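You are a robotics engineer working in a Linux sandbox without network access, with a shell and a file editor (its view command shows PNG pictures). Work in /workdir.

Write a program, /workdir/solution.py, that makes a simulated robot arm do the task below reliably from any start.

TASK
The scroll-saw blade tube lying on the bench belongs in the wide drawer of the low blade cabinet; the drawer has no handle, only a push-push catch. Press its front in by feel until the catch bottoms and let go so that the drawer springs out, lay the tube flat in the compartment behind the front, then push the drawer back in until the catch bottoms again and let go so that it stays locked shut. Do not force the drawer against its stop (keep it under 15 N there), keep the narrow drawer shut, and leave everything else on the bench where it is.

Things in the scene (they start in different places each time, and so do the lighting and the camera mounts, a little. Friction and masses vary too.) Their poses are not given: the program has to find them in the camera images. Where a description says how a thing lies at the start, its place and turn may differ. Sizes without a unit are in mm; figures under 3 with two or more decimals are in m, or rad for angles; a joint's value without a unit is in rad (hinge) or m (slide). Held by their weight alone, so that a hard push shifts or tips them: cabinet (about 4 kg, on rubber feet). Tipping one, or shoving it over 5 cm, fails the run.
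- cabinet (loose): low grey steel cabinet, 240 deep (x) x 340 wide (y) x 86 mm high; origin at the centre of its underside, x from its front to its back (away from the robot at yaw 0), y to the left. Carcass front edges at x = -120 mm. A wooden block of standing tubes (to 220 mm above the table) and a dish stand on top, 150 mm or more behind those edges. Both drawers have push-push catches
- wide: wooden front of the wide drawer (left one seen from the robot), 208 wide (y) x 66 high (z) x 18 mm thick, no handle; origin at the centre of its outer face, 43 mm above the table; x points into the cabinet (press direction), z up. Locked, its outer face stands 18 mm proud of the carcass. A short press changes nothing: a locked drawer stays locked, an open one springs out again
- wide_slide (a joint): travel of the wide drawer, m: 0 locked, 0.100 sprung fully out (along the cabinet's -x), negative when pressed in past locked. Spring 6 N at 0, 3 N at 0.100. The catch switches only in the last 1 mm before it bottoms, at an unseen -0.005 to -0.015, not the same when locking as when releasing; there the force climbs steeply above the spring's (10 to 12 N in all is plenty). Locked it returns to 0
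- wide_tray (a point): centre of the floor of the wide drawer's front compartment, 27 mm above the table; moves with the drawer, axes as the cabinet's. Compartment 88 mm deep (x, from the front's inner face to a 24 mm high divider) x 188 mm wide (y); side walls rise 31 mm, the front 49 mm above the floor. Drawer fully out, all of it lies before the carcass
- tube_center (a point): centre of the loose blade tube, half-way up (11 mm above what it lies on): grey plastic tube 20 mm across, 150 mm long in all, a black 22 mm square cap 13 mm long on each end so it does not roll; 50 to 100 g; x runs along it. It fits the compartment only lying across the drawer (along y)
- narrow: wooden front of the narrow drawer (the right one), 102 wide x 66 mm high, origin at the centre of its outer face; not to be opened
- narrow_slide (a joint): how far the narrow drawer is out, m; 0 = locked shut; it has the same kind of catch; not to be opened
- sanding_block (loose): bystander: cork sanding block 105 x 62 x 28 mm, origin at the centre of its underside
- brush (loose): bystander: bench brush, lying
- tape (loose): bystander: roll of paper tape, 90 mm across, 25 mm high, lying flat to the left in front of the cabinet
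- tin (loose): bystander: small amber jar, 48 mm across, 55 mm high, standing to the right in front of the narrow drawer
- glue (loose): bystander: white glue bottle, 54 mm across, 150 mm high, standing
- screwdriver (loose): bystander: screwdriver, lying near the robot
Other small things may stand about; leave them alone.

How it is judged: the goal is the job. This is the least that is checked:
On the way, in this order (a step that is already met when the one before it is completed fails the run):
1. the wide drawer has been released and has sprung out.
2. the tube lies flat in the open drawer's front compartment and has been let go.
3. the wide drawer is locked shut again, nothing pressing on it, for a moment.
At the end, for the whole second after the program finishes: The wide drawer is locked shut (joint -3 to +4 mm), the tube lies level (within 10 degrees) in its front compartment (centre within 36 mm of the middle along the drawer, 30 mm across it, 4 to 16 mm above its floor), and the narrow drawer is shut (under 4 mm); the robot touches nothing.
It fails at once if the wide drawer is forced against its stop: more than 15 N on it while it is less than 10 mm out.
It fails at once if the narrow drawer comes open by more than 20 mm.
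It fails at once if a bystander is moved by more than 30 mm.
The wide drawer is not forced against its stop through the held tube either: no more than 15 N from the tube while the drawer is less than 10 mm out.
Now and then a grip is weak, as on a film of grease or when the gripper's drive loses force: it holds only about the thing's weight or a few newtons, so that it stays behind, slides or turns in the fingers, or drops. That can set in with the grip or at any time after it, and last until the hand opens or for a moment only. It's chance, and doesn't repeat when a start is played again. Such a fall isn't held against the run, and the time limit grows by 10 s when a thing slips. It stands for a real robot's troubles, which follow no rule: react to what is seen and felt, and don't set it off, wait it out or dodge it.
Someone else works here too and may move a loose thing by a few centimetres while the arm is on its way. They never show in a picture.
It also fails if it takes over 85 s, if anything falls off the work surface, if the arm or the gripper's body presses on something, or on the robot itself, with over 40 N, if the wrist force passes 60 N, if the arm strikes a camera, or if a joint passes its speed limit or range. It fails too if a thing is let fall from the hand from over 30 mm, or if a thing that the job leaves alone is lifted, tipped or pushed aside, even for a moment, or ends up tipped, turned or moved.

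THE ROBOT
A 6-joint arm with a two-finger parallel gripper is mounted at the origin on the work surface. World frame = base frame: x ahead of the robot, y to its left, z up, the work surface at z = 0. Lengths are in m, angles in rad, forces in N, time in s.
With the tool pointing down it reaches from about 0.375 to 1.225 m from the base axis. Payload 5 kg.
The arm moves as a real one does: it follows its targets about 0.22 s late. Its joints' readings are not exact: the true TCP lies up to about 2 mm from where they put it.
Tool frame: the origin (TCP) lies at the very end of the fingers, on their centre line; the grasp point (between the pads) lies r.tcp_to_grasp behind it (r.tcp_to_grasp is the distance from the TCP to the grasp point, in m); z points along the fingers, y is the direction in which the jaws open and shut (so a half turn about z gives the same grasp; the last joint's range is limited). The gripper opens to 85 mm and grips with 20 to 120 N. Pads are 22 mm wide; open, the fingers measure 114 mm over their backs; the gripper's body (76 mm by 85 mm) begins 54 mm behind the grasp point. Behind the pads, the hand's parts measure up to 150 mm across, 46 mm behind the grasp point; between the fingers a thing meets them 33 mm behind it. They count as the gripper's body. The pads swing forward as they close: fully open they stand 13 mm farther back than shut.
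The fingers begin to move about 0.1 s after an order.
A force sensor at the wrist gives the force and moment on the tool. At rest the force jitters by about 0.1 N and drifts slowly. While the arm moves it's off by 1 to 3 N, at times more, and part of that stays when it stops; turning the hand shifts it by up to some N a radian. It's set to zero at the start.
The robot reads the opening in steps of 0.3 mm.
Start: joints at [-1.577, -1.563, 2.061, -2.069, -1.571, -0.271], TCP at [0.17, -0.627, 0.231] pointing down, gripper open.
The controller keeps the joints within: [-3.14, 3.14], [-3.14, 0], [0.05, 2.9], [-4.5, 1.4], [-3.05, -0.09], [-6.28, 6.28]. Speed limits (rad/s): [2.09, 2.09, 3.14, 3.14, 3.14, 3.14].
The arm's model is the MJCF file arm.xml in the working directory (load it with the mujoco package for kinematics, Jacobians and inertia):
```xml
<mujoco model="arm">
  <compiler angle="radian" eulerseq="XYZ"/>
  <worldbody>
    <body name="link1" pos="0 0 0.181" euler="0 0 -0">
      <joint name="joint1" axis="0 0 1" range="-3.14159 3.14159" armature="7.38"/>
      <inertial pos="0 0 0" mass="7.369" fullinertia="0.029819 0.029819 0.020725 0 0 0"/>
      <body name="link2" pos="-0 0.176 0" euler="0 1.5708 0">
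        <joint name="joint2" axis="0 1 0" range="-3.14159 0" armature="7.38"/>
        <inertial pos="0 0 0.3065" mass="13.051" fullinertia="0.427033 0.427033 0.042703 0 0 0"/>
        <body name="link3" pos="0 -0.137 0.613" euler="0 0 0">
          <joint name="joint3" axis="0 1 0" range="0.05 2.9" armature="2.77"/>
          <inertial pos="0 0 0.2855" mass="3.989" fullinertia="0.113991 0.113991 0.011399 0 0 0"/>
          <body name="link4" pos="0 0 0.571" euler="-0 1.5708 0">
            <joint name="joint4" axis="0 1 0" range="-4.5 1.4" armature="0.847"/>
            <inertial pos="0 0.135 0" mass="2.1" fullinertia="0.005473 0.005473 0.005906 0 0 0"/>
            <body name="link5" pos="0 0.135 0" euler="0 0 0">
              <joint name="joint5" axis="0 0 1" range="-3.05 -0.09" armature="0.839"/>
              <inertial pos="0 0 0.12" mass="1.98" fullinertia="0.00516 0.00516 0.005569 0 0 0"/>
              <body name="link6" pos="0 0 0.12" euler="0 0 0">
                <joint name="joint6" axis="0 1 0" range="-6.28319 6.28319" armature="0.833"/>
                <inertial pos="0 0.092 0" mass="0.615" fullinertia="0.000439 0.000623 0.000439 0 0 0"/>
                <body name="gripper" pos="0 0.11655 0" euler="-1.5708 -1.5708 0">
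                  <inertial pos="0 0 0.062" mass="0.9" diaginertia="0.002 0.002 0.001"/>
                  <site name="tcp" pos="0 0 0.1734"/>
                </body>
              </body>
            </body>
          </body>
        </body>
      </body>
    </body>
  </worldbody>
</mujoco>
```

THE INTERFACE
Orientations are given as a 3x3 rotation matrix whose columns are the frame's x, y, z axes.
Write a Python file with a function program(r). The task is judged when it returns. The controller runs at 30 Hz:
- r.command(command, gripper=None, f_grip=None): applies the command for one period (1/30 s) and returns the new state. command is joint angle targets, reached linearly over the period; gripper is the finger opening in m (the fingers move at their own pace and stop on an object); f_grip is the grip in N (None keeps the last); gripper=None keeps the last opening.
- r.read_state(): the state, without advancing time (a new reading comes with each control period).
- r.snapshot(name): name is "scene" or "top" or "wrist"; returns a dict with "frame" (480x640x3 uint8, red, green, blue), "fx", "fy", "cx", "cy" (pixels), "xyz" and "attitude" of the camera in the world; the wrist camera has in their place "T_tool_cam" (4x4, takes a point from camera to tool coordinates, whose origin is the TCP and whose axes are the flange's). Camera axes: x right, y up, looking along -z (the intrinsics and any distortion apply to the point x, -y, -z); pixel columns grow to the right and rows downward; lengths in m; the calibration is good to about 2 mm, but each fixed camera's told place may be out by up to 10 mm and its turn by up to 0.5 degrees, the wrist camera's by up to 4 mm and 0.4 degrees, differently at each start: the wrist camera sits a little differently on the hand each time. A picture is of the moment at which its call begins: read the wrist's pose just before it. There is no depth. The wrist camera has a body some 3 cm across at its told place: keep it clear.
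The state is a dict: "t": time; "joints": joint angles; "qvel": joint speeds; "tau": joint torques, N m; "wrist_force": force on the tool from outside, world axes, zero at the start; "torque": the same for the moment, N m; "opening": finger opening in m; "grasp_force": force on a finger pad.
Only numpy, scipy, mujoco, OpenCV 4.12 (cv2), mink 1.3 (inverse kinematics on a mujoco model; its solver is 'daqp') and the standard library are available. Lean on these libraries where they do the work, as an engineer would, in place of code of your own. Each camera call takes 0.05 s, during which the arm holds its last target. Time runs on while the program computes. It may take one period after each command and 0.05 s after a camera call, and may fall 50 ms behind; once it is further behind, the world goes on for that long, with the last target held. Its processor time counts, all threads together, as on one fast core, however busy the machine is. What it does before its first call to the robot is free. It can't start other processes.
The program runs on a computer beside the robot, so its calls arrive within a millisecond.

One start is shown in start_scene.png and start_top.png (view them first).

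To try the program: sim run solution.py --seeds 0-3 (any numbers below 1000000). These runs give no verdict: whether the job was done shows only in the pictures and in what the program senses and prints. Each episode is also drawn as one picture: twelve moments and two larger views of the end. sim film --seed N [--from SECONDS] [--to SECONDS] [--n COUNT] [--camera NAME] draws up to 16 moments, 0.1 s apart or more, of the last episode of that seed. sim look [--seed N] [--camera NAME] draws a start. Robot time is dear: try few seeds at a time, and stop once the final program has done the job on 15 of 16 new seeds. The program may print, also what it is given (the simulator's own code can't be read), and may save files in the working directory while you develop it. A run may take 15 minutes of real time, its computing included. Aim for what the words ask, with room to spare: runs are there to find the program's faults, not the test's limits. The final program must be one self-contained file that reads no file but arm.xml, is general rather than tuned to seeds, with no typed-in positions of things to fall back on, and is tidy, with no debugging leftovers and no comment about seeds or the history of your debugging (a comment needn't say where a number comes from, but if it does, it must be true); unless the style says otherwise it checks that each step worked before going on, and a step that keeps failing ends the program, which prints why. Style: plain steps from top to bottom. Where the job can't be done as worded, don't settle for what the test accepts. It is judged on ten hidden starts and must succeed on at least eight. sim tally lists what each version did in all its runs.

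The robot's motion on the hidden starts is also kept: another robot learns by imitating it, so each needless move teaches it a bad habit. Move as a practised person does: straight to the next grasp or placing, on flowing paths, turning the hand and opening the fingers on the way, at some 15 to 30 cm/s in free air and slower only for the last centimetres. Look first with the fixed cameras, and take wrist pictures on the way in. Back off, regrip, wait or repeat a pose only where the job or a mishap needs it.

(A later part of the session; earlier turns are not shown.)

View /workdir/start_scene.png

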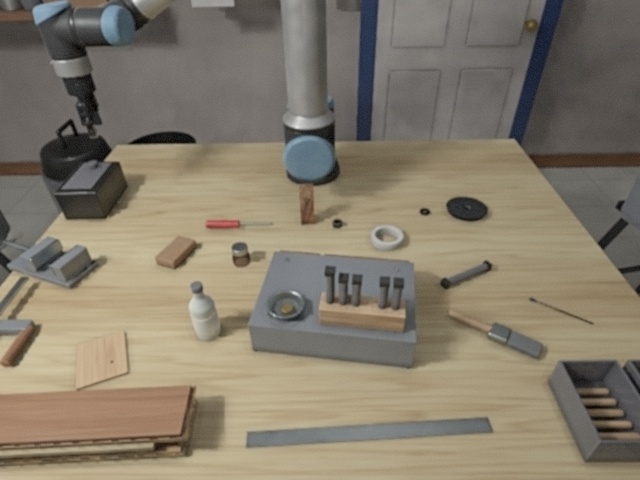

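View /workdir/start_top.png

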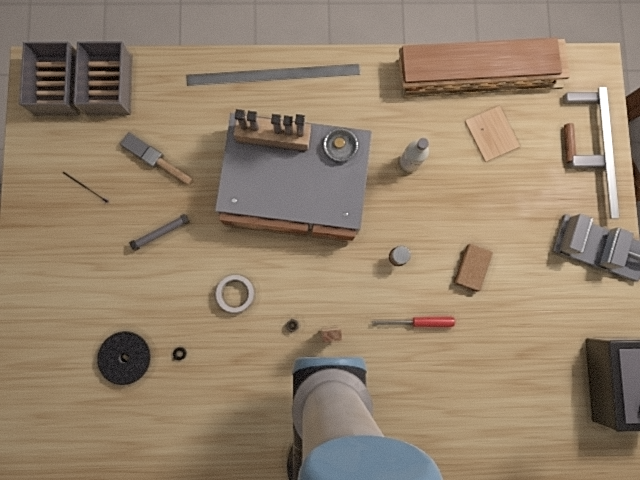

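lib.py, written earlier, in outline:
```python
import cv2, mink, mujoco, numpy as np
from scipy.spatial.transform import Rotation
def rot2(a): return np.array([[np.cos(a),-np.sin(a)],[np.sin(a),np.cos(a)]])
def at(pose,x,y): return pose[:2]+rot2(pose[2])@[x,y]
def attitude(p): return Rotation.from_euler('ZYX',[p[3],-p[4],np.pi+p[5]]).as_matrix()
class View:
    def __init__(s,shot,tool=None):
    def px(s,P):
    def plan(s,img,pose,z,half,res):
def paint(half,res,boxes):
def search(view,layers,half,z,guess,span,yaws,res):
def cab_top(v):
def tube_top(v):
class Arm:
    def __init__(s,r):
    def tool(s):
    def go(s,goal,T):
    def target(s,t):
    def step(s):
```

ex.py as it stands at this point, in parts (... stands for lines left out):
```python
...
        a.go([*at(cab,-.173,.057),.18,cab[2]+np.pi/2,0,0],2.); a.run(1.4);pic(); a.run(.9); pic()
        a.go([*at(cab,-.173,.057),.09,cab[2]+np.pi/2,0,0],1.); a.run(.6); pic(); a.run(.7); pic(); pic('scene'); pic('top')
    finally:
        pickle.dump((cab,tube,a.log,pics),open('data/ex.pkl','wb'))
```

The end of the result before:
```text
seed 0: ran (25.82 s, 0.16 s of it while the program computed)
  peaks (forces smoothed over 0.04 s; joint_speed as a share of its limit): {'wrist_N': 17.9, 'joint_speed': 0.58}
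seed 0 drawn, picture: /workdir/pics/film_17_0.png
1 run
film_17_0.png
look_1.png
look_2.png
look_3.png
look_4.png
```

View /workdir/pics/film_17_0.png

```bash
cd /workdir; cat > v.py <<'E'
import pickle,cv2,numpy as np
np.set_printoptions(suppress=True,precision=4,linewidth=200)
cab,tube,log,pics=pickle.load(open('data/ex.pkl','rb'))
ims=[]
for i,(tag,n,t,T,s) in enumerate(pics):
    im=cv2.resize(s['frame'][...,::-1],(400,300),interpolation=cv2.INTER_AREA); cv2.putText(im,f'{i} {tag} {t:.1f} z{T[2,3]:.3f}',(5,15),0,.5,(0,0,255),1); ims.append(im)
while len(ims)%5: ims.append(ims[0]*0)
cv2.imwrite('m.png',np.vstack([np.hstack(ims[i:i+5]) for i in range(0,len(ims),5)]))
from lib import rot2
R=rot2(-cab[2])
for k,(tag,t,p,x,f,o,g,tq) in enumerate(log):
    if tag=='press' and (k%6==0 or abs(f[0])>7.5) or k%6==0: print(tag,round(t,2),(R@(p[:2]-cab[:2])*1e3).round(1),round(p[2]*1e3,1),(R@(x[:2]-cab[:2])*1e3).round(1),round(x[2]*1e3,1),(R@f[:2]).round(1),f[2].round(1),round(o*1e3,1),round(g,1))
E
python v.py
```

View /workdir/m.png

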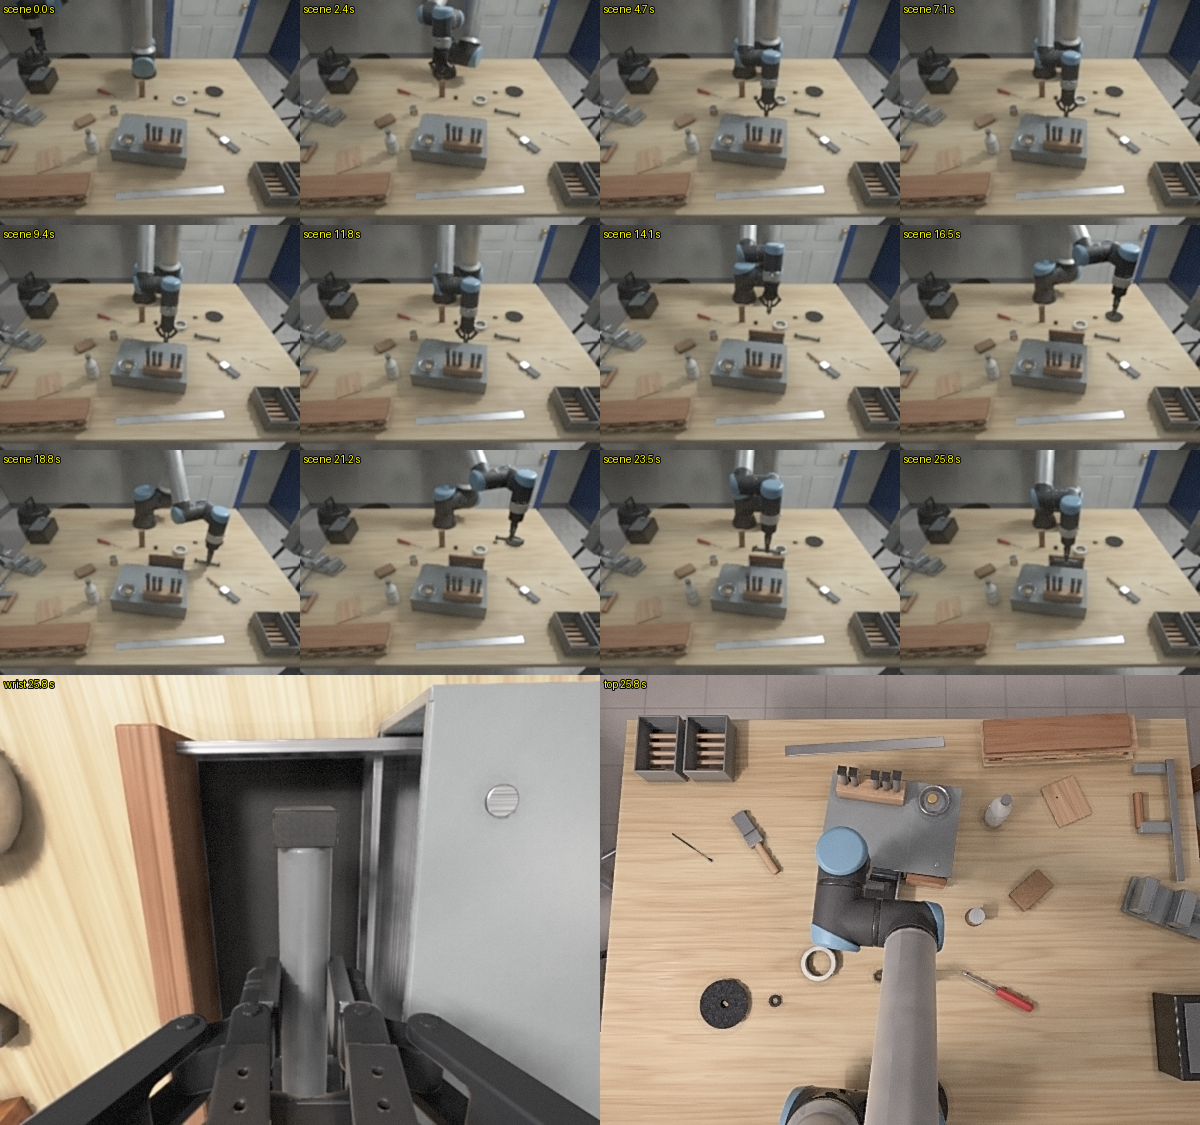

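```text
go 0.18 [-437.3 -749. ] 231.4 [-437.3 -749.1] 231.4 [0.1 0.1] 0.0 85.5 0.0
go 0.38 [-436.3 -745.7] 231.3 [-437.2 -748.7] 231.3 [-0.2 -0.3] 0.2 68.7 0.0
go 0.58 [-431.6 -729.7] 231.1 [-435.8 -744.1] 231.3 [-1.3 -0.4] -0.8 38.8 0.0
go 0.78 [-421.5 -695.2] 230.6 [-430.9 -727.5] 231.1 [-1.8 -0.5] 0.1 7.1 0.0
go 0.98 [-405.3 -640.3] 229.8 [-420.5 -693.3] 230.9 [-1.6 -1.5] -1.3 0.0 0.0
go 1.18 [-383.5 -566.4] 228.8 [-404.1 -639.5] 230.6 [-1.1 -1.1] -0.3 0.0 0.0
go 1.38 [-357.4 -477.6] 227.5 [-381.8 -567.2] 230.1 [-1.8  1.5] -0.3 0.0 0.0
go 1.58 [-328.5 -379.6] 226.1 [-354.8 -480. ] 229.1 [-3.5  0.3] -0.1 0.0 0.0
go 1.78 [-299.  -279.2] 224.7 [-325.1 -384. ] 227.3 [-6.8 -0.5] -1.6 0.0 0.0
go 1.98 [-270.8 -183.5] 223.4 [-295.4 -285.9] 225.3 [-4.9 -2.1] -1.0 0.0 0.0
go 2.23 [-240.5  -80.4] 221.9 [-262.3 -171. ] 223.4 [-5.7  0.5] -1.0 0.0 0.0
go 2.43 [-221.9  -17.3] 221.0 [-240.   -92.2] 222.5 [-5.9 -2.1] -3.0 0.0 0.0
go 2.68 [-207.    33.3] 220.3 [-218.7  -13.8] 221.4 [-6.9 -2.5] -2.8 0.0 0.0
go 2.88 [-200.7   52.1] 215.1 [-208.1   25.7] 220.3 [-6.7 -4.5] -1.6 0.0 0.0
go 3.13 [-195.2   57. ] 187.1 [-200.1   50.2] 210.5 [-7.5 -4.4] -1.5 0.0 0.0
go 3.38 [-188.   57.] 138.5 [-193.6   56.1] 178.1 [-7.3 -4.7] -3.2 0.0 0.0
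go 3.58 [-182.   57.] 97.6 [-187.4   56.9] 140.8 [-7.3 -4.7] -2.1 0.0 0.0
go 3.83 [-176.7   57. ] 61.4 [-180.6   57.1] 93.7 [-6.7 -4.8] -1.6 0.0 0.0
go 4.08 [-175.   57.] 50.1 [-176.5   57. ] 61.6 [-7.  -5.1] -2.6 0.0 0.0
go 4.28 [-175.   57.] 50.0 [-175.4   57. ] 52.6 [-7.1 -4.6] -2.5 0.0 0.0
go 4.53 [-175.   57.] 50.0 [-175.1   57. ] 50.3 [-7.4 -4.5] -2.4 0.0 0.0
press 4.73 [-174.8   57. ] 50.0 [-175.   57.] 50.1 [-7.4 -4.8] -2.1 0.0 0.0
press 4.77 [-174.7   57. ] 50.0 [-175.   57.] 50.0 [-7.6 -4.8] -2.2 0.0 0.0
press 4.8 [-174.5   57. ] 50.0 [-175.   57.] 50.0 [-7.5 -4.6] -2.3 0.0 0.0
press 4.83 [-174.3   57. ] 50.0 [-174.9   57. ] 50.0 [-7.6 -4.8] -2.1 0.0 0.0
press 4.87 [-174.2   57. ] 50.0 [-174.9   57. ] 50.0 [-7.5 -4.8] -2.1 0.0 0.0
press 4.9 [-174.   57.] 50.0 [-174.8   57. ] 50.0 [-7.5 -4.7] -2.2 0.0 0.0
press 4.93 [-173.8   57. ] 50.0 [-174.7   57. ] 50.0 [-7.4 -4.4] -2.2 0.0 0.0
press 4.97 [-173.7   57. ] 50.0 [-174.6   57. ] 50.0 [-7.5 -4.6] -2.1 0.0 0.0
press 5.0 [-173.5   57. ] 50.0 [-174.4   57. ] 50.0 [-7.6 -4.7] -2.2 0.0 0.0
press 5.03 [-173.3   57. ] 50.0 [-174.3   57. ] 50.0 [-7.5 -4.7] -2.3 0.0 0.0
press 5.07 [-173.2   57. ] 50.0 [-174.2   57. ] 50.0 [-7.5 -4.8] -2.4 0.0 0.0
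press 5.1 [-173.   57.] 50.0 [-174.   57.] 50.0 [-7.7 -4.7] -2.3 0.0 0.0
press 5.13 [-172.8   57. ] 50.0 [-173.9   57. ] 50.0 [-7.8 -4.9] -2.3 0.0 0.0
press 5.17 [-172.7   57. ] 50.0 [-173.7   57. ] 50.0 [-7.8 -5.3] -2.2 0.0 0.0
press 5.2 [-172.5   57. ] 50.0 [-173.5   57. ] 50.0 [-7.8 -5. ] -2.3 0.0 0.0
press 5.23 [-172.3   57. ] 50.0 [-173.4   57. ] 50.0 [-7.5 -5. ] -1.9 0.0 0.0
press 5.27 [-172.2   57. ] 50.0 [-173.2   57. ] 50.0 [-7.4 -5.1] -1.9 0.0 0.0
press 5.3 [-172.   57.] 50.0 [-173.   57.] 50.0 [-7.4 -4.7] -2.2 0.0 0.0
press 5.33 [-171.8   57. ] 50.0 [-172.9   57. ] 50.0 [-7.6 -4.8] -2.2 0.0 0.0
press 5.37 [-171.7   57. ] 50.0 [-172.7   57. ] 50.0 [-7.5 -4.6] -2.0 0.0 0.0
press 5.4 [-171.5   57. ] 50.0 [-172.5   57. ] 50.0 [-7.8 -4.5] -2.4 0.0 0.0
press 5.43 [-171.3   57. ] 50.0 [-172.4   57. ] 50.0 [-7.6 -4.7] -2.1 0.0 0.0
press 5.47 [-171.2   57. ] 50.0 [-172.2   57. ] 50.0 [-7.7 -4.7] -2.0 0.0 0.0
press 5.5 [-171.   57.] 50.0 [-172.1   57. ] 50.0 [-7.7 -4.9] -2.2 0.0 0.0
press 5.53 [-170.8   57. ] 50.0 [-171.9   57. ] 50.0 [-7.4 -4.9] -2.1 0.0 0.0
press 5.57 [-170.7   57. ] 50.0 [-171.7   57. ] 50.0 [-7.6 -5. ] -2.0 0.0 0.0
press 5.6 [-170.5   57. ] 50.0 [-171.5   57. ] 50.0 [-7.7 -4.9] -2.1 0.0 0.0
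press 5.63 [-170.3   57. ] 50.0 [-171.4   57. ] 50.0 [-7.8 -4.6] -2.0 0.0 0.0
press 5.67 [-170.2   57. ] 50.0 [-171.2   57. ] 50.0 [-7.4 -4.7] -1.8 0.0 0.0
press 5.7 [-170.   57.] 50.0 [-171.1   57. ] 50.0 [-7.6 -4.8] -2.1 0.0 0.0
press 5.73 [-169.8   57. ] 50.0 [-170.9   57. ] 50.0 [-7.2 -4.9] -1.7 0.0 0.0
press 5.77 [-169.7   57. ] 50.0 [-170.7   57. ] 50.0 [-7.3 -4.8] -2.2 0.0 0.0
press 5.8 [-169.5   57. ] 50.0 [-170.6   57. ] 50.0 [-7.5 -4.6] -2.1 0.0 0.0
press 5.83 [-169.3   57. ] 50.0 [-170.4   57. ] 50.0 [-7.4 -4.7] -2.3 0.0 0.0
press 5.87 [-169.2   57. ] 50.0 [-170.2   57. ] 50.0 [-7.3 -4.6] -2.0 0.0 0.0
press 5.9 [-169.   57.] 50.0 [-170.1   57. ] 50.0 [-7.4 -4.8] -1.9 0.0 0.0
press 5.93 [-168.8   57. ] 50.0 [-169.9   57. ] 50.0 [-7.2 -4.4] -2.1 0.0 0.0
press 5.97 [-168.7   57. ] 50.0 [-169.7   57. ] 50.0 [-7.2 -4.8] -1.9 0.0 0.0
press 6.0 [-168.5   57. ] 50.0 [-169.6   57. ] 50.0 [-7.1 -4.4] -1.9 0.0 0.0
press 6.03 [-168.3   57. ] 50.0 [-169.4   57. ] 50.0 [-7.3 -4.5] -2.1 0.0 0.0
press 6.07 [-168.2   57. ] 50.0 [-169.2   57. ] 50.0 [-7.4 -4.4] -2.0 0.0 0.0
press 6.1 [-168.   57.] 50.0 [-169.   57.] 50.0 [-7.5 -4.1] -2.1 0.0 0.0
press 6.13 [-167.8   57. ] 50.0 [-168.9   57. ] 50.0 [-7.7 -4.5] -2.3 0.0 0.0
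press 6.17 [-167.7   57. ] 50.0 [-168.7   57. ] 50.0 [-7.6 -4.4] -2.1 0.0 0.0
press 6.2 [-167.5   57. ] 50.0 [-168.6   57. ] 50.0 [-7.3 -4.4] -2.1 0.0 0.0
press 6.23 [-167.3   57. ] 50.0 [-168.4   57. ] 50.0 [-7.5 -4.7] -2.2 0.0 0.0
press 6.27 [-167.2   57. ] 50.0 [-168.2   57. ] 50.0 [-7.5 -4.8] -2.4 0.0 0.0
press 6.3 [-167.   57.] 50.0 [-168.1   57. ] 50.0 [-7.5 -4.6] -2.3 0.0 0.0
press 6.33 [-166.8   57. ] 50.0 [-167.9   57. ] 50.0 [-7.4 -4.5] -2.2 0.0 0.0
press 6.37 [-166.7   57. ] 50.0 [-167.7   57. ] 50.0 [-7.4 -4.5] -2.3 0.0 0.0
press 6.4 [-166.5   57. ] 50.0 [-167.5   57. ] 50.0 [-7.4 -4.5] -2.3 0.0 0.0
press 6.43 [-166.3   57. ] 50.0 [-167.4   57. ] 50.0 [-7.4 -4.5] -2.2 0.0 0.0
press 6.47 [-166.2   57. ] 50.0 [-167.2   57. ] 50.0 [-7.6 -4.5] -2.0 0.0 0.0
press 6.5 [-166.   57.] 50.0 [-167.1   57. ] 50.0 [-7.5 -4.4] -2.1 0.0 0.0
press 6.53 [-165.8   57. ] 50.0 [-166.9   57. ] 50.0 [-7.5 -4.7] -1.9 0.0 0.0
press 6.57 [-165.7   57. ] 50.0 [-166.7   57. ] 50.0 [-7.6 -4.8] -2.2 0.0 0.0
press 6.6 [-165.5   57. ] 50.0 [-166.6   57. ] 50.0 [-7.4 -4.6] -2.0 0.0 0.0
press 6.63 [-165.3   57. ] 50.0 [-166.4   57. ] 50.0 [-7.6 -4.4] -2.0 0.0 0.0
press 6.67 [-165.2   57. ] 50.0 [-166.2   57. ] 50.0 [-7.3 -4.5] -2.1 0.0 0.0
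press 6.7 [-165.   57.] 50.0 [-166.1   57. ] 50.0 [-7.3 -4.3] -1.9 0.0 0.0
press 6.73 [-164.8   57. ] 50.0 [-165.9   57. ] 50.0 [-7.4 -4.4] -2.0 0.0 0.0
press 6.77 [-164.7   57. ] 50.0 [-165.7   57. ] 50.0 [-7.5 -4.5] -2.2 0.0 0.0
press 6.8 [-164.5   57. ] 50.0 [-165.6   57. ] 50.0 [-7.7 -4.3] -2.0 0.0 0.0
press 6.83 [-164.3   57. ] 50.0 [-165.4   57. ] 50.0 [-7.8 -4.3] -2.1 0.0 0.0
press 6.87 [-164.2   57. ] 50.0 [-165.2   57. ] 50.0 [-7.7 -4.2] -2.1 0.0 0.0
press 6.9 [-164.   57.] 50.0 [-165.1   57. ] 50.0 [-7.8 -4.4] -1.7 0.0 0.0
press 6.93 [-163.8   57. ] 50.0 [-164.9   57. ] 50.0 [-7.6 -4.2] -1.8 0.0 0.0
press 6.97 [-163.7   57. ] 50.0 [-164.7   57. ] 50.0 [-7.8 -4.4] -2.1 0.0 0.0
press 7.0 [-163.5   57. ] 50.0 [-164.6   57. ] 50.0 [-7.8 -4.1] -2.0 0.0 0.0
press 7.03 [-163.3   57. ] 50.0 [-164.4   57. ] 50.0 [-7.5 -4.7] -2.2 0.0 0.0
press 7.07 [-163.2   57. ] 50.0 [-164.2   57. ] 50.0 [-7.8 -4.4] -2.1 0.0 0.0
press 7.1 [-163.   57.] 50.0 [-164.1   57. ] 50.0 [-7.8 -4.1] -2.0 0.0 0.0
press 7.13 [-162.8   57. ] 50.0 [-163.9   57. ] 50.0 [-7.9 -4.3] -1.9 0.0 0.0
press 7.17 [-162.7   57. ] 50.0 [-163.7   57. ] 50.0 [-7.7 -4.1] -1.7 0.0 0.0
press 7.2 [-162.5   57. ] 50.0 [-163.6   57. ] 50.0 [-7.7 -4.1] -2.1 0.0 0.0
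press 7.23 [-162.3   57. ] 50.0 [-163.4   57. ] 50.0 [-7.6 -4. ] -2.1 0.0 0.0
press 7.27 [-162.2   57. ] 50.0 [-163.2   57. ] 50.0 [-7.8 -4.1] -2.3 0.0 0.0
press 7.3 [-162.   57.] 50.0 [-163.1   57. ] 50.0 [-7.5 -4.4] -2.2 0.0 0.0
press 7.33 [-161.8   57. ] 50.0 [-162.9   57. ] 50.0 [-7.5 -4.4] -2.3 0.0 0.0
press 7.37 [-161.7   57. ] 50.0 [-162.7   57. ] 50.0 [-7.5 -4.3] -2.2 0.0 0.0
press 7.4 [-161.5   57. ] 50.0 [-162.6   57. ] 50.0 [-7.5 -4.5] -1.9 0.0 0.0
press 7.43 [-161.3   57. ] 50.0 [-162.4   57. ] 50.0 [-7.4 -4.5] -2.2 0.0 0.0
press 7.47 [-161.2   57. ] 50.0 [-162.2   57. ] 50.0 [-7.5 -4.6] -2.3 0.0 0.0
press 7.5 [-161.   57.] 50.0 [-162.   57.] 50.0 [-7.2 -4.6] -2.1 0.0 0.0
press 7.53 [-160.8   57. ] 50.0 [-161.9   57. ] 50.0 [-7.2 -4.3] -2.2 0.0 0.0
press 7.57 [-160.7   57. ] 50.0 [-161.7   57. ] 50.0 [-7.2 -4.3] -2.1 0.0 0.0
press 7.6 [-160.5   57. ] 50.0 [-161.6   57. ] 50.0 [-7.2 -4.3] -2.3 0.0 0.0
press 7.63 [-160.3   57. ] 50.0 [-161.4   57. ] 50.0 [-7.2 -4.3] -2.2 0.0 0.0
press 7.67 [-160.2   57. ] 50.0 [-161.2   57. ] 50.0 [-7.2 -4.2] -2.5 0.0 0.0
press 7.7 [-160.   57.] 50.0 [-161.1   57. ] 50.0 [-7.2 -4.2] -2.3 0.0 0.0
press 7.73 [-159.8   57. ] 50.0 [-160.9   57. ] 50.0 [-7.2 -4. ] -2.2 0.0 0.0
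press 7.77 [-159.7   57. ] 50.0 [-160.7   57. ] 50.0 [-7.1 -4.2] -2.3 0.0 0.0
press 7.8 [-159.5   57. ] 50.0 [-160.6   57. ] 50.0 [-7. -4.] -2.3 0.0 0.0
press 7.83 [-159.3   57. ] 50.0 [-160.4   57. ] 50.0 [-7.2 -4.2] -2.1 0.0 0.0
press 7.87 [-159.2   57. ] 50.0 [-160.2   57. ] 50.0 [-7.  -4.2] -2.0 0.0 0.0
press 7.9 [-159.   57.] 50.0 [-160.1   57. ] 50.0 [-7.2 -4. ] -2.1 0.0 0.0
press 7.93 [-158.8   57. ] 50.0 [-159.9   57. ] 50.0 [-7.  -3.9] -2.2 0.0 0.0
press 7.97 [-158.7   57. ] 50.0 [-159.7   57. ] 50.0 [-7.3 -4.4] -2.1 0.0 0.0
press 8.0 [-158.5   57. ] 50.0 [-159.6   57. ] 50.0 [-7.3 -4.4] -2.1 0.0 0.0
press 8.03 [-158.3   57. ] 50.0 [-159.4   57. ] 50.0 [-7.2 -4.5] -2.2 0.0 0.0
press 8.07 [-158.2   57. ] 50.0 [-159.2   57. ] 50.0 [-7.3 -4.2] -2.0 0.0 0.0
press 8.1 [-158.   57.] 50.0 [-159.1   57. ] 50.0 [-7.1 -4. ] -1.9 0.0 0.0
press 8.13 [-157.8   57. ] 50.0 [-158.9   57. ] 50.0 [-7.2 -4.3] -2.2 0.0 0.0
press 8.17 [-157.7   57. ] 50.0 [-158.7   57. ] 50.0 [-7.4 -4.3] -2.0 0.0 0.0
press 8.2 [-157.5   57. ] 50.0 [-158.5   57. ] 50.0 [-7.2 -4.3] -2.0 0.0 0.0
press 8.23 [-157.3   57. ] 50.0 [-158.4   57. ] 50.0 [-7.2 -4.4] -1.8 0.0 0.0
press 8.27 [-157.2   57. ] 50.0 [-158.2   57. ] 50.0 [-7.3 -4.3] -2.0 0.0 0.0
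press 8.3 [-157.   57.] 50.0 [-158.1   57. ] 50.0 [-7.2 -4.5] -1.9 0.0 0.0
press 8.33 [-156.8   57. ] 50.0 [-157.9   57. ] 50.0 [-7.3 -5. ] -1.7 0.0 0.0
press 8.37 [-156.7   57. ] 50.0 [-157.7   57. ] 50.0 [-7.4 -4.9] -1.9 0.0 0.0
press 8.4 [-156.5   57. ] 50.0 [-157.6   57. ] 50.0 [-7.5 -4.7] -1.7 0.0 0.0
press 8.43 [-156.3   57. ] 50.0 [-157.4   57. ] 50.0 [-7.7 -4.8] -1.8 0.0 0.0
press 8.47 [-156.2   57. ] 50.0 [-157.2   57. ] 50.0 [-7.7 -4.6] -1.7 0.0 0.0
press 8.5 [-156.   57.] 50.0 [-157.1   57. ] 50.0 [-7.3 -4.4] -1.8 0.0 0.0
press 8.53 [-155.8   57. ] 50.0 [-156.9   57. ] 50.0 [-7.4 -4.3] -1.9 0.0 0.0
press 8.57 [-155.7   57. ] 50.0 [-156.7   57. ] 50.0 [-7.3 -4.4] -1.9 0.0 0.0
press 8.6 [-155.5   57. ] 50.0 [-156.6   57. ] 50.0 [-7.3 -4.6] -2.0 0.0 0.0
press 8.63 [-155.3   57. ] 50.0 [-156.4   57. ] 50.0 [-7.3 -4.8] -2.2 0.0 0.0
press 8.67 [-155.2   57. ] 50.0 [-156.2   57. ] 50.0 [-7.5 -4.8] -2.1 0.0 0.0
press 8.7 [-155.   57.] 50.0 [-156.1   57. ] 50.0 [-7.5 -4.7] -1.9 0.0 0.0
press 8.73 [-154.8   57. ] 50.0 [-155.9   57. ] 50.0 [-7.2 -4.5] -1.8 0.0 0.0
press 8.77 [-154.7   57. ] 50.0 [-155.7   57. ] 50.0 [-7.2 -4.5] -2.1 0.0 0.0
press 8.8 [-154.5   57. ] 50.0 [-155.6   57. ] 50.0 [-7.3 -4.5] -2.0 0.0 0.0
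press 8.83 [-154.3   57. ] 50.0 [-155.4   57. ] 50.0 [-7.6 -4.5] -2.1 0.0 0.0
press 8.87 [-154.2   57. ] 50.0 [-155.2   57. ] 50.0 [-7.7 -4.5] -2.1 0.0 0.0
press 8.9 [-154.   57.] 50.0 [-155.1   57. ] 50.0 [-8.4 -4.6] -1.9 0.0 0.4
press 8.93 [-153.8   57. ] 50.0 [-154.9   57. ] 50.0 [-9.5 -4.6] -1.3 0.0 0.8
press 8.97 [-153.7   57. ] 50.0 [-154.8   57. ] 49.9 [-10.   -4.9] -0.5 0.0 1.1
press 9.0 [-153.5   57. ] 50.0 [-154.7   57. ] 49.9 [-10.5  -4.8] -0.1 0.0 1.5
press 9.03 [-153.3   57. ] 50.0 [-154.6   57. ] 49.9 [-11.2  -5. ] 0.7 0.0 1.8
press 9.07 [-153.2   57. ] 50.0 [-154.4   57. ] 49.9 [-12.1  -5.1] 0.8 -0.0 2.1
press 9.1 [-153.   57.] 50.0 [-154.3   57. ] 49.9 [-12.6  -4.8] 1.3 -0.0 2.4
press 9.13 [-152.8   57. ] 50.0 [-154.2   57. ] 49.9 [-13.   -4.9] 1.8 -0.0 2.7
press 9.17 [-152.7   57. ] 50.0 [-154.   57.] 49.8 [-13.4  -4.9] 2.2 -0.0 2.9
press 9.2 [-152.5   57. ] 50.0 [-153.9   57. ] 49.8 [-13.7  -5.1] 2.5 -0.0 3.1
press 9.23 [-152.3   57. ] 50.0 [-153.7   57. ] 49.8 [-14.2  -5. ] 2.7 -0.0 3.2
press 9.27 [-152.2   57. ] 50.0 [-153.6   57. ] 49.8 [-14.   -4.9] 3.2 -0.0 3.3
press 9.3 [-152.   57.] 50.0 [-153.4   57. ] 49.8 [-14.2  -5. ] 3.0 -0.0 3.3
press 9.33 [-151.8   57. ] 50.0 [-153.3   57. ] 49.8 [-14.1  -4.8] 3.0 -0.0 3.3
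press 9.37 [-151.7   57. ] 50.0 [-153.1   57. ] 49.8 [-13.9  -4.8] 2.9 -0.0 3.3
press 9.4 [-151.5   57. ] 50.0 [-152.9   57. ] 49.8 [-14.1  -4.9] 3.1 -0.0 3.3
press 9.43 [-151.3   57. ] 50.0 [-152.8   57. ] 49.8 [-14.1  -4.8] 3.0 -0.0 3.3
press 9.47 [-151.2   57. ] 50.0 [-152.6   57. ] 49.8 [-14.1  -5. ] 3.0 -0.0 3.3
press 9.5 [-151.   57.] 50.0 [-152.4   57. ] 49.8 [-14.2  -4.8] 2.8 -0.0 3.3
press 9.53 [-150.8   57. ] 50.0 [-152.3   57. ] 49.8 [-13.9  -4.9] 2.6 -0.0 3.3
press 9.57 [-150.7   57. ] 50.0 [-152.1   57. ] 49.8 [-14.   -4.9] 3.0 -0.0 3.3
press 9.6 [-150.5   57. ] 50.0 [-151.9   57. ] 49.8 [-13.9  -5. ] 3.2 -0.0 3.3
press 9.63 [-150.3   57. ] 50.0 [-151.8   57. ] 49.8 [-13.9  -4.8] 2.9 -0.0 3.3
press 9.67 [-150.2   57. ] 50.0 [-151.6   57. ] 49.8 [-14.4  -5.2] 3.1 -0.0 3.3
press 9.7 [-150.   57.] 50.0 [-151.4   57. ] 49.8 [-14.4  -5.1] 3.1 -0.0 3.4
press 9.73 [-149.8   57. ] 50.0 [-151.3   57. ] 49.8 [-14.4  -5. ] 3.0 -0.0 3.4
press 9.77 [-149.7   57. ] 50.0 [-151.1   57. ] 49.8 [-14.5  -5. ] 3.2 -0.0 3.4
press 9.8 [-149.5   57. ] 50.0 [-150.9   57. ] 49.8 [-14.2  -4.9] 3.0 -0.0 3.4
press 9.83 [-149.3   57. ] 50.0 [-150.8   57. ] 49.8 [-14.2  -5. ] 3.3 -0.0 3.4
press 9.87 [-149.2   57. ] 50.0 [-150.6   57. ] 49.8 [-14.3  -5. ] 3.0 -0.0 3.4
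press 9.9 [-149.   57.] 50.0 [-150.4   57. ] 49.8 [-14.4  -4.8] 3.1 -0.0 3.4
press 9.93 [-148.8   57. ] 50.0 [-150.3   57. ] 49.8 [-14.4  -4.8] 3.2 -0.0 3.4
press 9.97 [-148.7   57. ] 50.0 [-150.1   57. ] 49.8 [-14.6  -5.1] 3.0 -0.0 3.4
press 10.0 [-148.5   57. ] 50.0 [-149.9   57. ] 49.8 [-14.2  -4.9] 3.2 -0.0 3.4
press 10.03 [-148.3   57. ] 50.0 [-149.8   57. ] 49.8 [-14.3  -4.6] 2.9 -0.0 3.4
press 10.07 [-148.2   57. ] 50.0 [-149.6   57.1] 49.8 [-14.3  -4.8] 3.2 -0.0 3.4
press 10.1 [-148.   57.] 50.0 [-149.4   57. ] 49.8 [-14.2  -4.7] 3.4 -0.0 3.4
press 10.13 [-147.8   57. ] 50.0 [-149.3   57. ] 49.8 [-13.9  -4.5] 3.0 -0.0 3.4
press 10.17 [-147.7   57. ] 50.0 [-149.1   57.1] 49.8 [-14.4  -4.4] 3.2 -0.0 3.4
press 10.2 [-147.5   57. ] 50.0 [-148.9   57. ] 49.8 [-14.3  -4.6] 3.1 -0.0 3.4
press 10.23 [-147.3   57. ] 50.0 [-148.8   57. ] 49.8 [-14.4  -4.6] 3.2 -0.0 3.4
press 10.27 [-147.2   57. ] 50.0 [-148.6   57.1] 49.8 [-14.3  -4.6] 3.0 -0.0 3.4
press 10.3 [-147.   57.] 50.0 [-148.4   57.1] 49.8 [-14.   -4.8] 3.3 -0.0 3.4
press 10.33 [-146.8   57. ] 50.0 [-148.3   57.1] 49.8 [-14.   -4.6] 3.1 -0.0 3.4
press 10.37 [-146.7   57. ] 50.0 [-148.1   57.1] 49.8 [-14.3  -4.8] 3.3 -0.0 3.4
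press 10.4 [-146.5   57. ] 50.0 [-147.9   57.1] 49.8 [-14.3  -4.4] 3.3 -0.0 3.4
press 10.43 [-146.3   57. ] 50.0 [-147.8   57.1] 49.8 [-14.   -4.5] 3.2 -0.0 3.4
press 10.47 [-146.2   57. ] 50.0 [-147.6   57.1] 49.8 [-14.   -4.1] 3.2 -0.0 3.4
press 10.5 [-146.   57.] 50.0 [-147.4   57.1] 49.8 [-14.2  -4.2] 3.4 -0.0 3.4
press 10.53 [-145.8   57. ] 50.0 [-147.3   57.1] 49.8 [-14.1  -4.3] 3.1 -0.0 3.4
press 10.57 [-145.7   57. ] 50.0 [-147.1   57.1] 49.8 [-14.3  -4.5] 3.2 -0.0 3.4
press 10.6 [-145.5   57. ] 50.0 [-146.9   57.1] 49.8 [-14.   -4.2] 3.4 -0.0 3.4
press 10.63 [-145.3   57. ] 50.0 [-146.8   57.1] 49.8 [-14.   -4.5] 3.4 -0.0 3.4
press 10.67 [-145.2   57. ] 50.0 [-146.6   57.1] 49.8 [-13.9  -4.3] 3.5 -0.0 3.4
press 10.7 [-145.   57.] 50.0 [-146.4   57.1] 49.8 [-13.9  -4.2] 3.4 -0.0 3.4
press 10.73 [-144.8   57. ] 50.0 [-146.3   57.1] 49.8 [-14.2  -4.3] 3.2 -0.0 3.4
press 10.77 [-144.7   57. ] 50.0 [-146.1   57.1] 49.8 [-14.5  -4.2] 3.5 -0.0 3.4
press 10.8 [-144.5   57. ] 50.0 [-145.9   57.1] 49.8 [-14.5  -4.3] 3.4 -0.0 3.4
press 10.83 [-144.3   57. ] 50.0 [-145.8   57.1] 49.8 [-14.4  -4.3] 3.4 -0.0 3.4
press 10.87 [-144.2   57. ] 50.0 [-145.6   57.1] 49.8 [-14.5  -4.2] 3.5 -0.0 3.4
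press 10.9 [-144.   57.] 50.0 [-145.4   57.1] 49.8 [-14.3  -4. ] 3.5 -0.0 3.5
press 10.93 [-143.8   57. ] 50.0 [-145.3   57.1] 49.8 [-14.5  -4.2] 3.3 -0.0 3.5
press 10.97 [-143.7   57. ] 50.0 [-145.1   57.1] 49.8 [-14.6  -3.9] 3.5 -0.0 3.6
press 11.0 [-143.5   57. ] 50.0 [-144.9   57.1] 49.8 [-14.4  -3.9] 3.2 -0.0 3.6
press 11.03 [-143.3   57. ] 50.0 [-144.8   57.1] 49.8 [-14.5  -4.1] 3.4 -0.0 3.6
press 11.07 [-143.2   57. ] 50.0 [-144.6   57.1] 49.8 [-14.5  -3.9] 3.2 -0.0 3.6
press 11.1 [-143.   57.] 50.0 [-144.4   57.1] 49.8 [-14.6  -4.3] 3.3 -0.0 3.6
press 11.13 [-142.8   57. ] 50.0 [-144.3   57.1] 49.8 [-14.7  -4.3] 3.3 -0.0 3.6
press 11.17 [-142.7   57. ] 50.0 [-144.1   57.1] 49.8 [-15.1  -4. ] 3.2 -0.0 3.6
press 11.2 [-142.5   57. ] 50.0 [-143.9   57.1] 49.8 [-14.9  -3.9] 3.1 -0.0 3.6
press 11.23 [-142.3   57. ] 50.0 [-143.8   57.1] 49.8 [-14.9  -3.8] 3.2 -0.0 3.6
press 11.27 [-142.2   57. ] 50.0 [-143.6   57.1] 49.8 [-15.1  -4.1] 3.3 -0.0 3.6
press 11.3 [-142.   57.] 50.0 [-143.4   57.1] 49.8 [-15.6  -4.2] 3.7 -0.0 3.9
press 11.33 [-141.8   57. ] 50.0 [-143.3   57.1] 49.8 [-16.3  -4.2] 3.9 -0.0 4.2
press 11.37 [-141.7   57. ] 50.0 [-143.2   57.1] 49.8 [-17.1  -4.2] 4.6 -0.0 4.5
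press 11.4 [-141.7   57. ] 50.0 [-143.    57.1] 49.8 [-17.8  -4.2] 5.4 -0.0 5.0
press 11.43 [-141.7   57. ] 50.0 [-142.9   57.1] 49.8 [-18.5  -4. ] 5.9 -0.0 5.4
press 11.47 [-141.7   57. ] 50.0 [-142.8   57.1] 49.8 [-19.4  -4.2] 6.4 -0.0 5.8
press 11.5 [-141.7   57. ] 50.0 [-142.7   57.1] 49.8 [-20.   -4.2] 6.9 -0.0 6.1
press 11.53 [-141.7   57. ] 50.0 [-142.6   57.1] 49.7 [-20.5  -4.3] 7.9 -0.0 6.3
press 11.57 [-141.7   57. ] 50.0 [-142.6   57.1] 49.7 [-20.7  -4.1] 8.0 -0.0 6.5
press 11.6 [-141.7   57. ] 50.0 [-142.5   57.1] 49.7 [-21.1  -4.3] 8.3 -0.0 6.6
press 11.63 [-141.7   57. ] 50.0 [-142.5   57.1] 49.7 [-21.4  -4.4] 8.8 -0.0 6.7
press 11.67 [-141.7   57. ] 50.0 [-142.5   57.1] 49.7 [-21.4  -4.5] 8.7 -0.0 6.8
press 11.7 [-141.7   57. ] 50.0 [-142.4   57.1] 49.7 [-21.5  -4.4] 8.6 -0.0 6.9
press 11.73 [-141.7   57. ] 50.0 [-142.4   57.1] 49.7 [-21.4  -4.3] 8.8 -0.0 6.9
press 11.77 [-141.7   57. ] 50.0 [-142.4   57.1] 49.7 [-21.5  -4.4] 8.8 -0.0 6.9
press 11.8 [-141.7   57. ] 50.0 [-142.4   57.1] 49.7 [-21.4  -4.3] 9.0 -0.0 6.9
press 11.83 [-141.7   57. ] 50.0 [-142.4   57.1] 49.7 [-21.6  -4.4] 8.8 -0.0 7.0
press 11.87 [-141.7   57. ] 50.0 [-142.4   57.1] 49.7 [-21.7  -4.5] 9.0 -0.0 7.0
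back 11.98 [-141.9   57. ] 50.0 [-142.4   57.1] 49.7 [-21.5  -4.4] 9.0 -0.0 7.0
back 12.18 [-151.9   57. ] 50.0 [-143.4   57.1] 49.9 [-12.3  -3.6] 1.8 -0.0 2.7
back 12.38 [-181.5   57. ] 50.0 [-154.8   57. ] 49.9 [-9.7 -4.2] -1.8 -0.0 1.2
back 12.58 [-222.1   57. ] 50.0 [-182.5   57. ] 50.2 [-6.8 -3.9] -2.2 0.0 0.0
back 12.78 [-257.   57.] 50.0 [-219.9   57.1] 50.3 [-8.4 -4.4] -1.7 0.0 0.0
back 12.98 [-273.5   57. ] 50.0 [-252.4   57.1] 50.3 [-7.7 -5.2] -1.7 0.0 0.0
back 13.23 [-275.   57.] 50.4 [-271.2   57. ] 50.1 [-7.6 -4.6] -2.3 0.0 0.0
back 13.43 [-273.2   57. ] 68.3 [-274.1   57. ] 52.4 [-8.4 -4.3] -2.3 0.0 0.0
back 13.63 [-268.4   57. ] 115.6 [-272.4   57. ] 72.1 [-8.1 -4.9] -3.9 0.0 0.0
back 13.88 [-262.1   57. ] 178.7 [-265.9   57.2] 125.2 [-8.4 -5.6] -2.5 0.0 0.0
back 14.08 [-260.1   57. ] 199.2 [-261.2   57.2] 171.2 [-7.6 -4.1] 0.5 0.0 0.0
back 14.28 [-260.   57.] 200.0 [-259.9   57.1] 193.5 [-7.3 -4.6] -1.5 0.0 0.0
totube 14.63 [-260.1   58.2] 199.9 [-260.    57.1] 199.7 [-7.4 -5.1] -2.2 8.3 0.0
totube 14.83 [-261.1   68. ] 199.1 [-260.3   59.4] 199.7 [-7.9 -5.1] -2.2 38.2 0.0
totube 15.03 [-263.4   91. ] 197.2 [-261.2   69.8] 198.9 [-7.9 -6.1] -1.9 50.0 0.0
totube 15.23 [-267.   126.3] 194.2 [-263.3   92.2] 197.1 [-7.6 -6. ] -2.4 50.0 0.0
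totube 15.43 [-271.3  169.4] 190.6 [-266.4  126.1] 194.4 [-7.8 -8.5] -1.8 50.0 0.0
totube 15.63 [-275.7  213.6] 186.9 [-270.3  167.5] 191.1 [ -7.6 -10.4] -1.0 50.0 0.0
totube 15.83 [-279.6  252.2] 183.7 [-274.5  210.3] 187.7 [ -6.8 -11. ] -0.6 50.0 0.0
totube 16.08 [-282.9  284.4] 181.0 [-279.3  255.2] 183.8 [ -5.2 -13.9] -0.5 50.0 0.0
totube 16.28 [-283.9  295.2] 180.1 [-282.   279.9] 181.6 [ -5.7 -14.5] -0.6 50.0 0.0
totube 16.48 [-284.1  296.8] 180.0 [-283.5  292.3] 180.4 [ -4.8 -14.3] -0.6 50.0 0.0
totube 16.78 [-284.1  296.8] 179.9 [-284.1  296.4] 180.0 [ -5.4 -14.9] -0.3 50.0 0.0
totube 16.98 [-284.1  296.8] 172.6 [-284.   296.7] 179.1 [ -4.8 -15. ] 0.3 50.0 0.0
totube 17.23 [-284.1  296.8] 140.6 [-283.8  296.9] 167.0 [ -4.7 -15.5] 0.7 50.0 0.0
totube 17.48 [-284.1  296.8] 89.4 [-283.8  297. ] 132.0 [ -4.7 -14.6] -0.0 50.0 0.0
totube 17.68 [-284.1  296.8] 48.4 [-283.4  297.2] 91.8 [ -6.5 -14.2] -0.0 50.0 0.0
totube 17.93 [-284.1  296.8] 14.7 [-283.6  297.1] 44.9 [ -5.3 -14.3] 0.4 50.0 0.0
totube 18.18 [-284.1  296.8] 6.0 [-284.1  296.8] 15.5 [ -5.6 -15.8] -1.3 50.0 0.0
totube 18.38 [-284.1  296.8] 6.0 [-284.1  296.7] 8.0 [ -4.6 -14.9] 0.2 50.0 0.0
totube 18.63 [-284.1  296.8] 6.0 [-284.1  296.8] 6.2 [ -5.  -15.1] -0.1 50.0 0.0
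grip 18.83 [-284.1  296.8] 6.0 [-284.1  296.8] 6.0 [ -5.2 -14.9] 0.1 41.7 0.0
grip 19.03 [-284.1  296.8] 6.0 [-283.9  296.8] 6.2 [ -5.9 -16.1] 4.0 18.4 39.2
grip 19.23 [-284.1  296.8] 6.0 [-283.9  296.8] 6.2 [ -5.7 -15.7] 4.3 18.4 39.2
grip 19.43 [-284.1  296.8] 6.0 [-284.   296.8] 6.2 [ -5.7 -15.8] 4.3 18.4 39.2
grip 19.63 [-284.1  296.8] 6.0 [-284.   296.8] 6.2 [ -5.6 -15.7] 4.1 18.4 39.2
carry 19.88 [-284.1  296.8] 9.7 [-284.   296.8] 6.3 [ -5.2 -15.2] -1.0 18.4 39.0
carry 20.08 [-284.1  296.8] 35.7 [-284.3  296.6] 12.6 [ -5.1 -14.6] -2.6 18.4 39.1
carry 20.28 [-284.1  296.8] 83.9 [-284.   296.8] 38.3 [ -5.1 -15.7] -1.1 18.4 39.1
carry 20.48 [-284.1  296.8] 136.0 [-283.4  297.2] 82.9 [ -5.9 -15.4] -0.8 18.4 39.1
carry 20.73 [-283.5  295.5] 175.1 [-283.2  297.2] 139.7 [ -6.3 -15. ] -1.4 18.4 39.1
carry 20.93 [-279.   285.8] 180.0 [-282.5  294.8] 168.8 [ -5.7 -15.1] -0.7 18.4 39.1
carry 21.13 [-268.4  262.8] 180.0 [-278.   284.1] 177.8 [ -5.2 -13.7] -0.5 18.4 39.1
carry 21.33 [-252.   227.5] 180.0 [-267.5  261.6] 179.6 [ -4.4 -14.3] -0.7 18.4 39.1
carry 21.53 [-232.   184.4] 180.0 [-251.5  227.6] 179.9 [ -6.5 -14.5] -0.5 18.4 39.1
carry 21.73 [-211.5  140.1] 180.0 [-232.   186.2] 180.0 [ -4.4 -14.4] -0.6 18.4 39.1
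carry 21.93 [-193.6  101.6] 180.0 [-212.1  143.3] 180.0 [ -4.1 -15.2] 1.2 18.4 39.1
carry 22.18 [-178.7   69.4] 180.0 [-191.8   98.8] 179.9 [ -3.8 -15.6] -1.9 18.4 39.1
carry 22.38 [-173.7   58.6] 180.0 [-180.4   73.6] 179.9 [ -3.9 -15.2] -1.1 18.4 39.1
carry 22.58 [-173.   57.] 180.0 [-175.    61.4] 179.9 [ -4.2 -16. ] -0.8 18.4 39.1
carry 22.78 [-173.   57.] 180.0 [-173.4   57.9] 179.9 [ -3.8 -15.7] -1.3 18.4 39.1
carry 23.03 [-173.   57.] 179.8 [-173.1   57.1] 179.9 [ -4.  -15.4] -0.8 18.4 39.1
carry 23.23 [-173.   57.] 169.0 [-173.   57.] 178.5 [ -4.4 -15.2] -0.1 18.4 39.1
carry 23.43 [-173.   57.] 140.6 [-172.8   57. ] 166.5 [ -4.1 -15.3] 0.7 18.4 39.1
carry 23.68 [-173.   57.] 102.8 [-172.8   57. ] 133.8 [ -6.5 -15.8] 0.1 18.4 39.1
carry 23.88 [-173.   57.] 90.5 [-172.8   57. ] 107.1 [ -3.7 -15.6] -1.6 18.4 39.1
carry 24.08 [-173.   57.] 90.0 [-173.1   57. ] 93.8 [ -3.9 -15.6] -1.7 18.4 39.1
carry 24.28 [-173.   57.] 90.0 [-173.1   57. ] 90.7 [ -3.4 -15.5] -0.7 18.4 39.1
```

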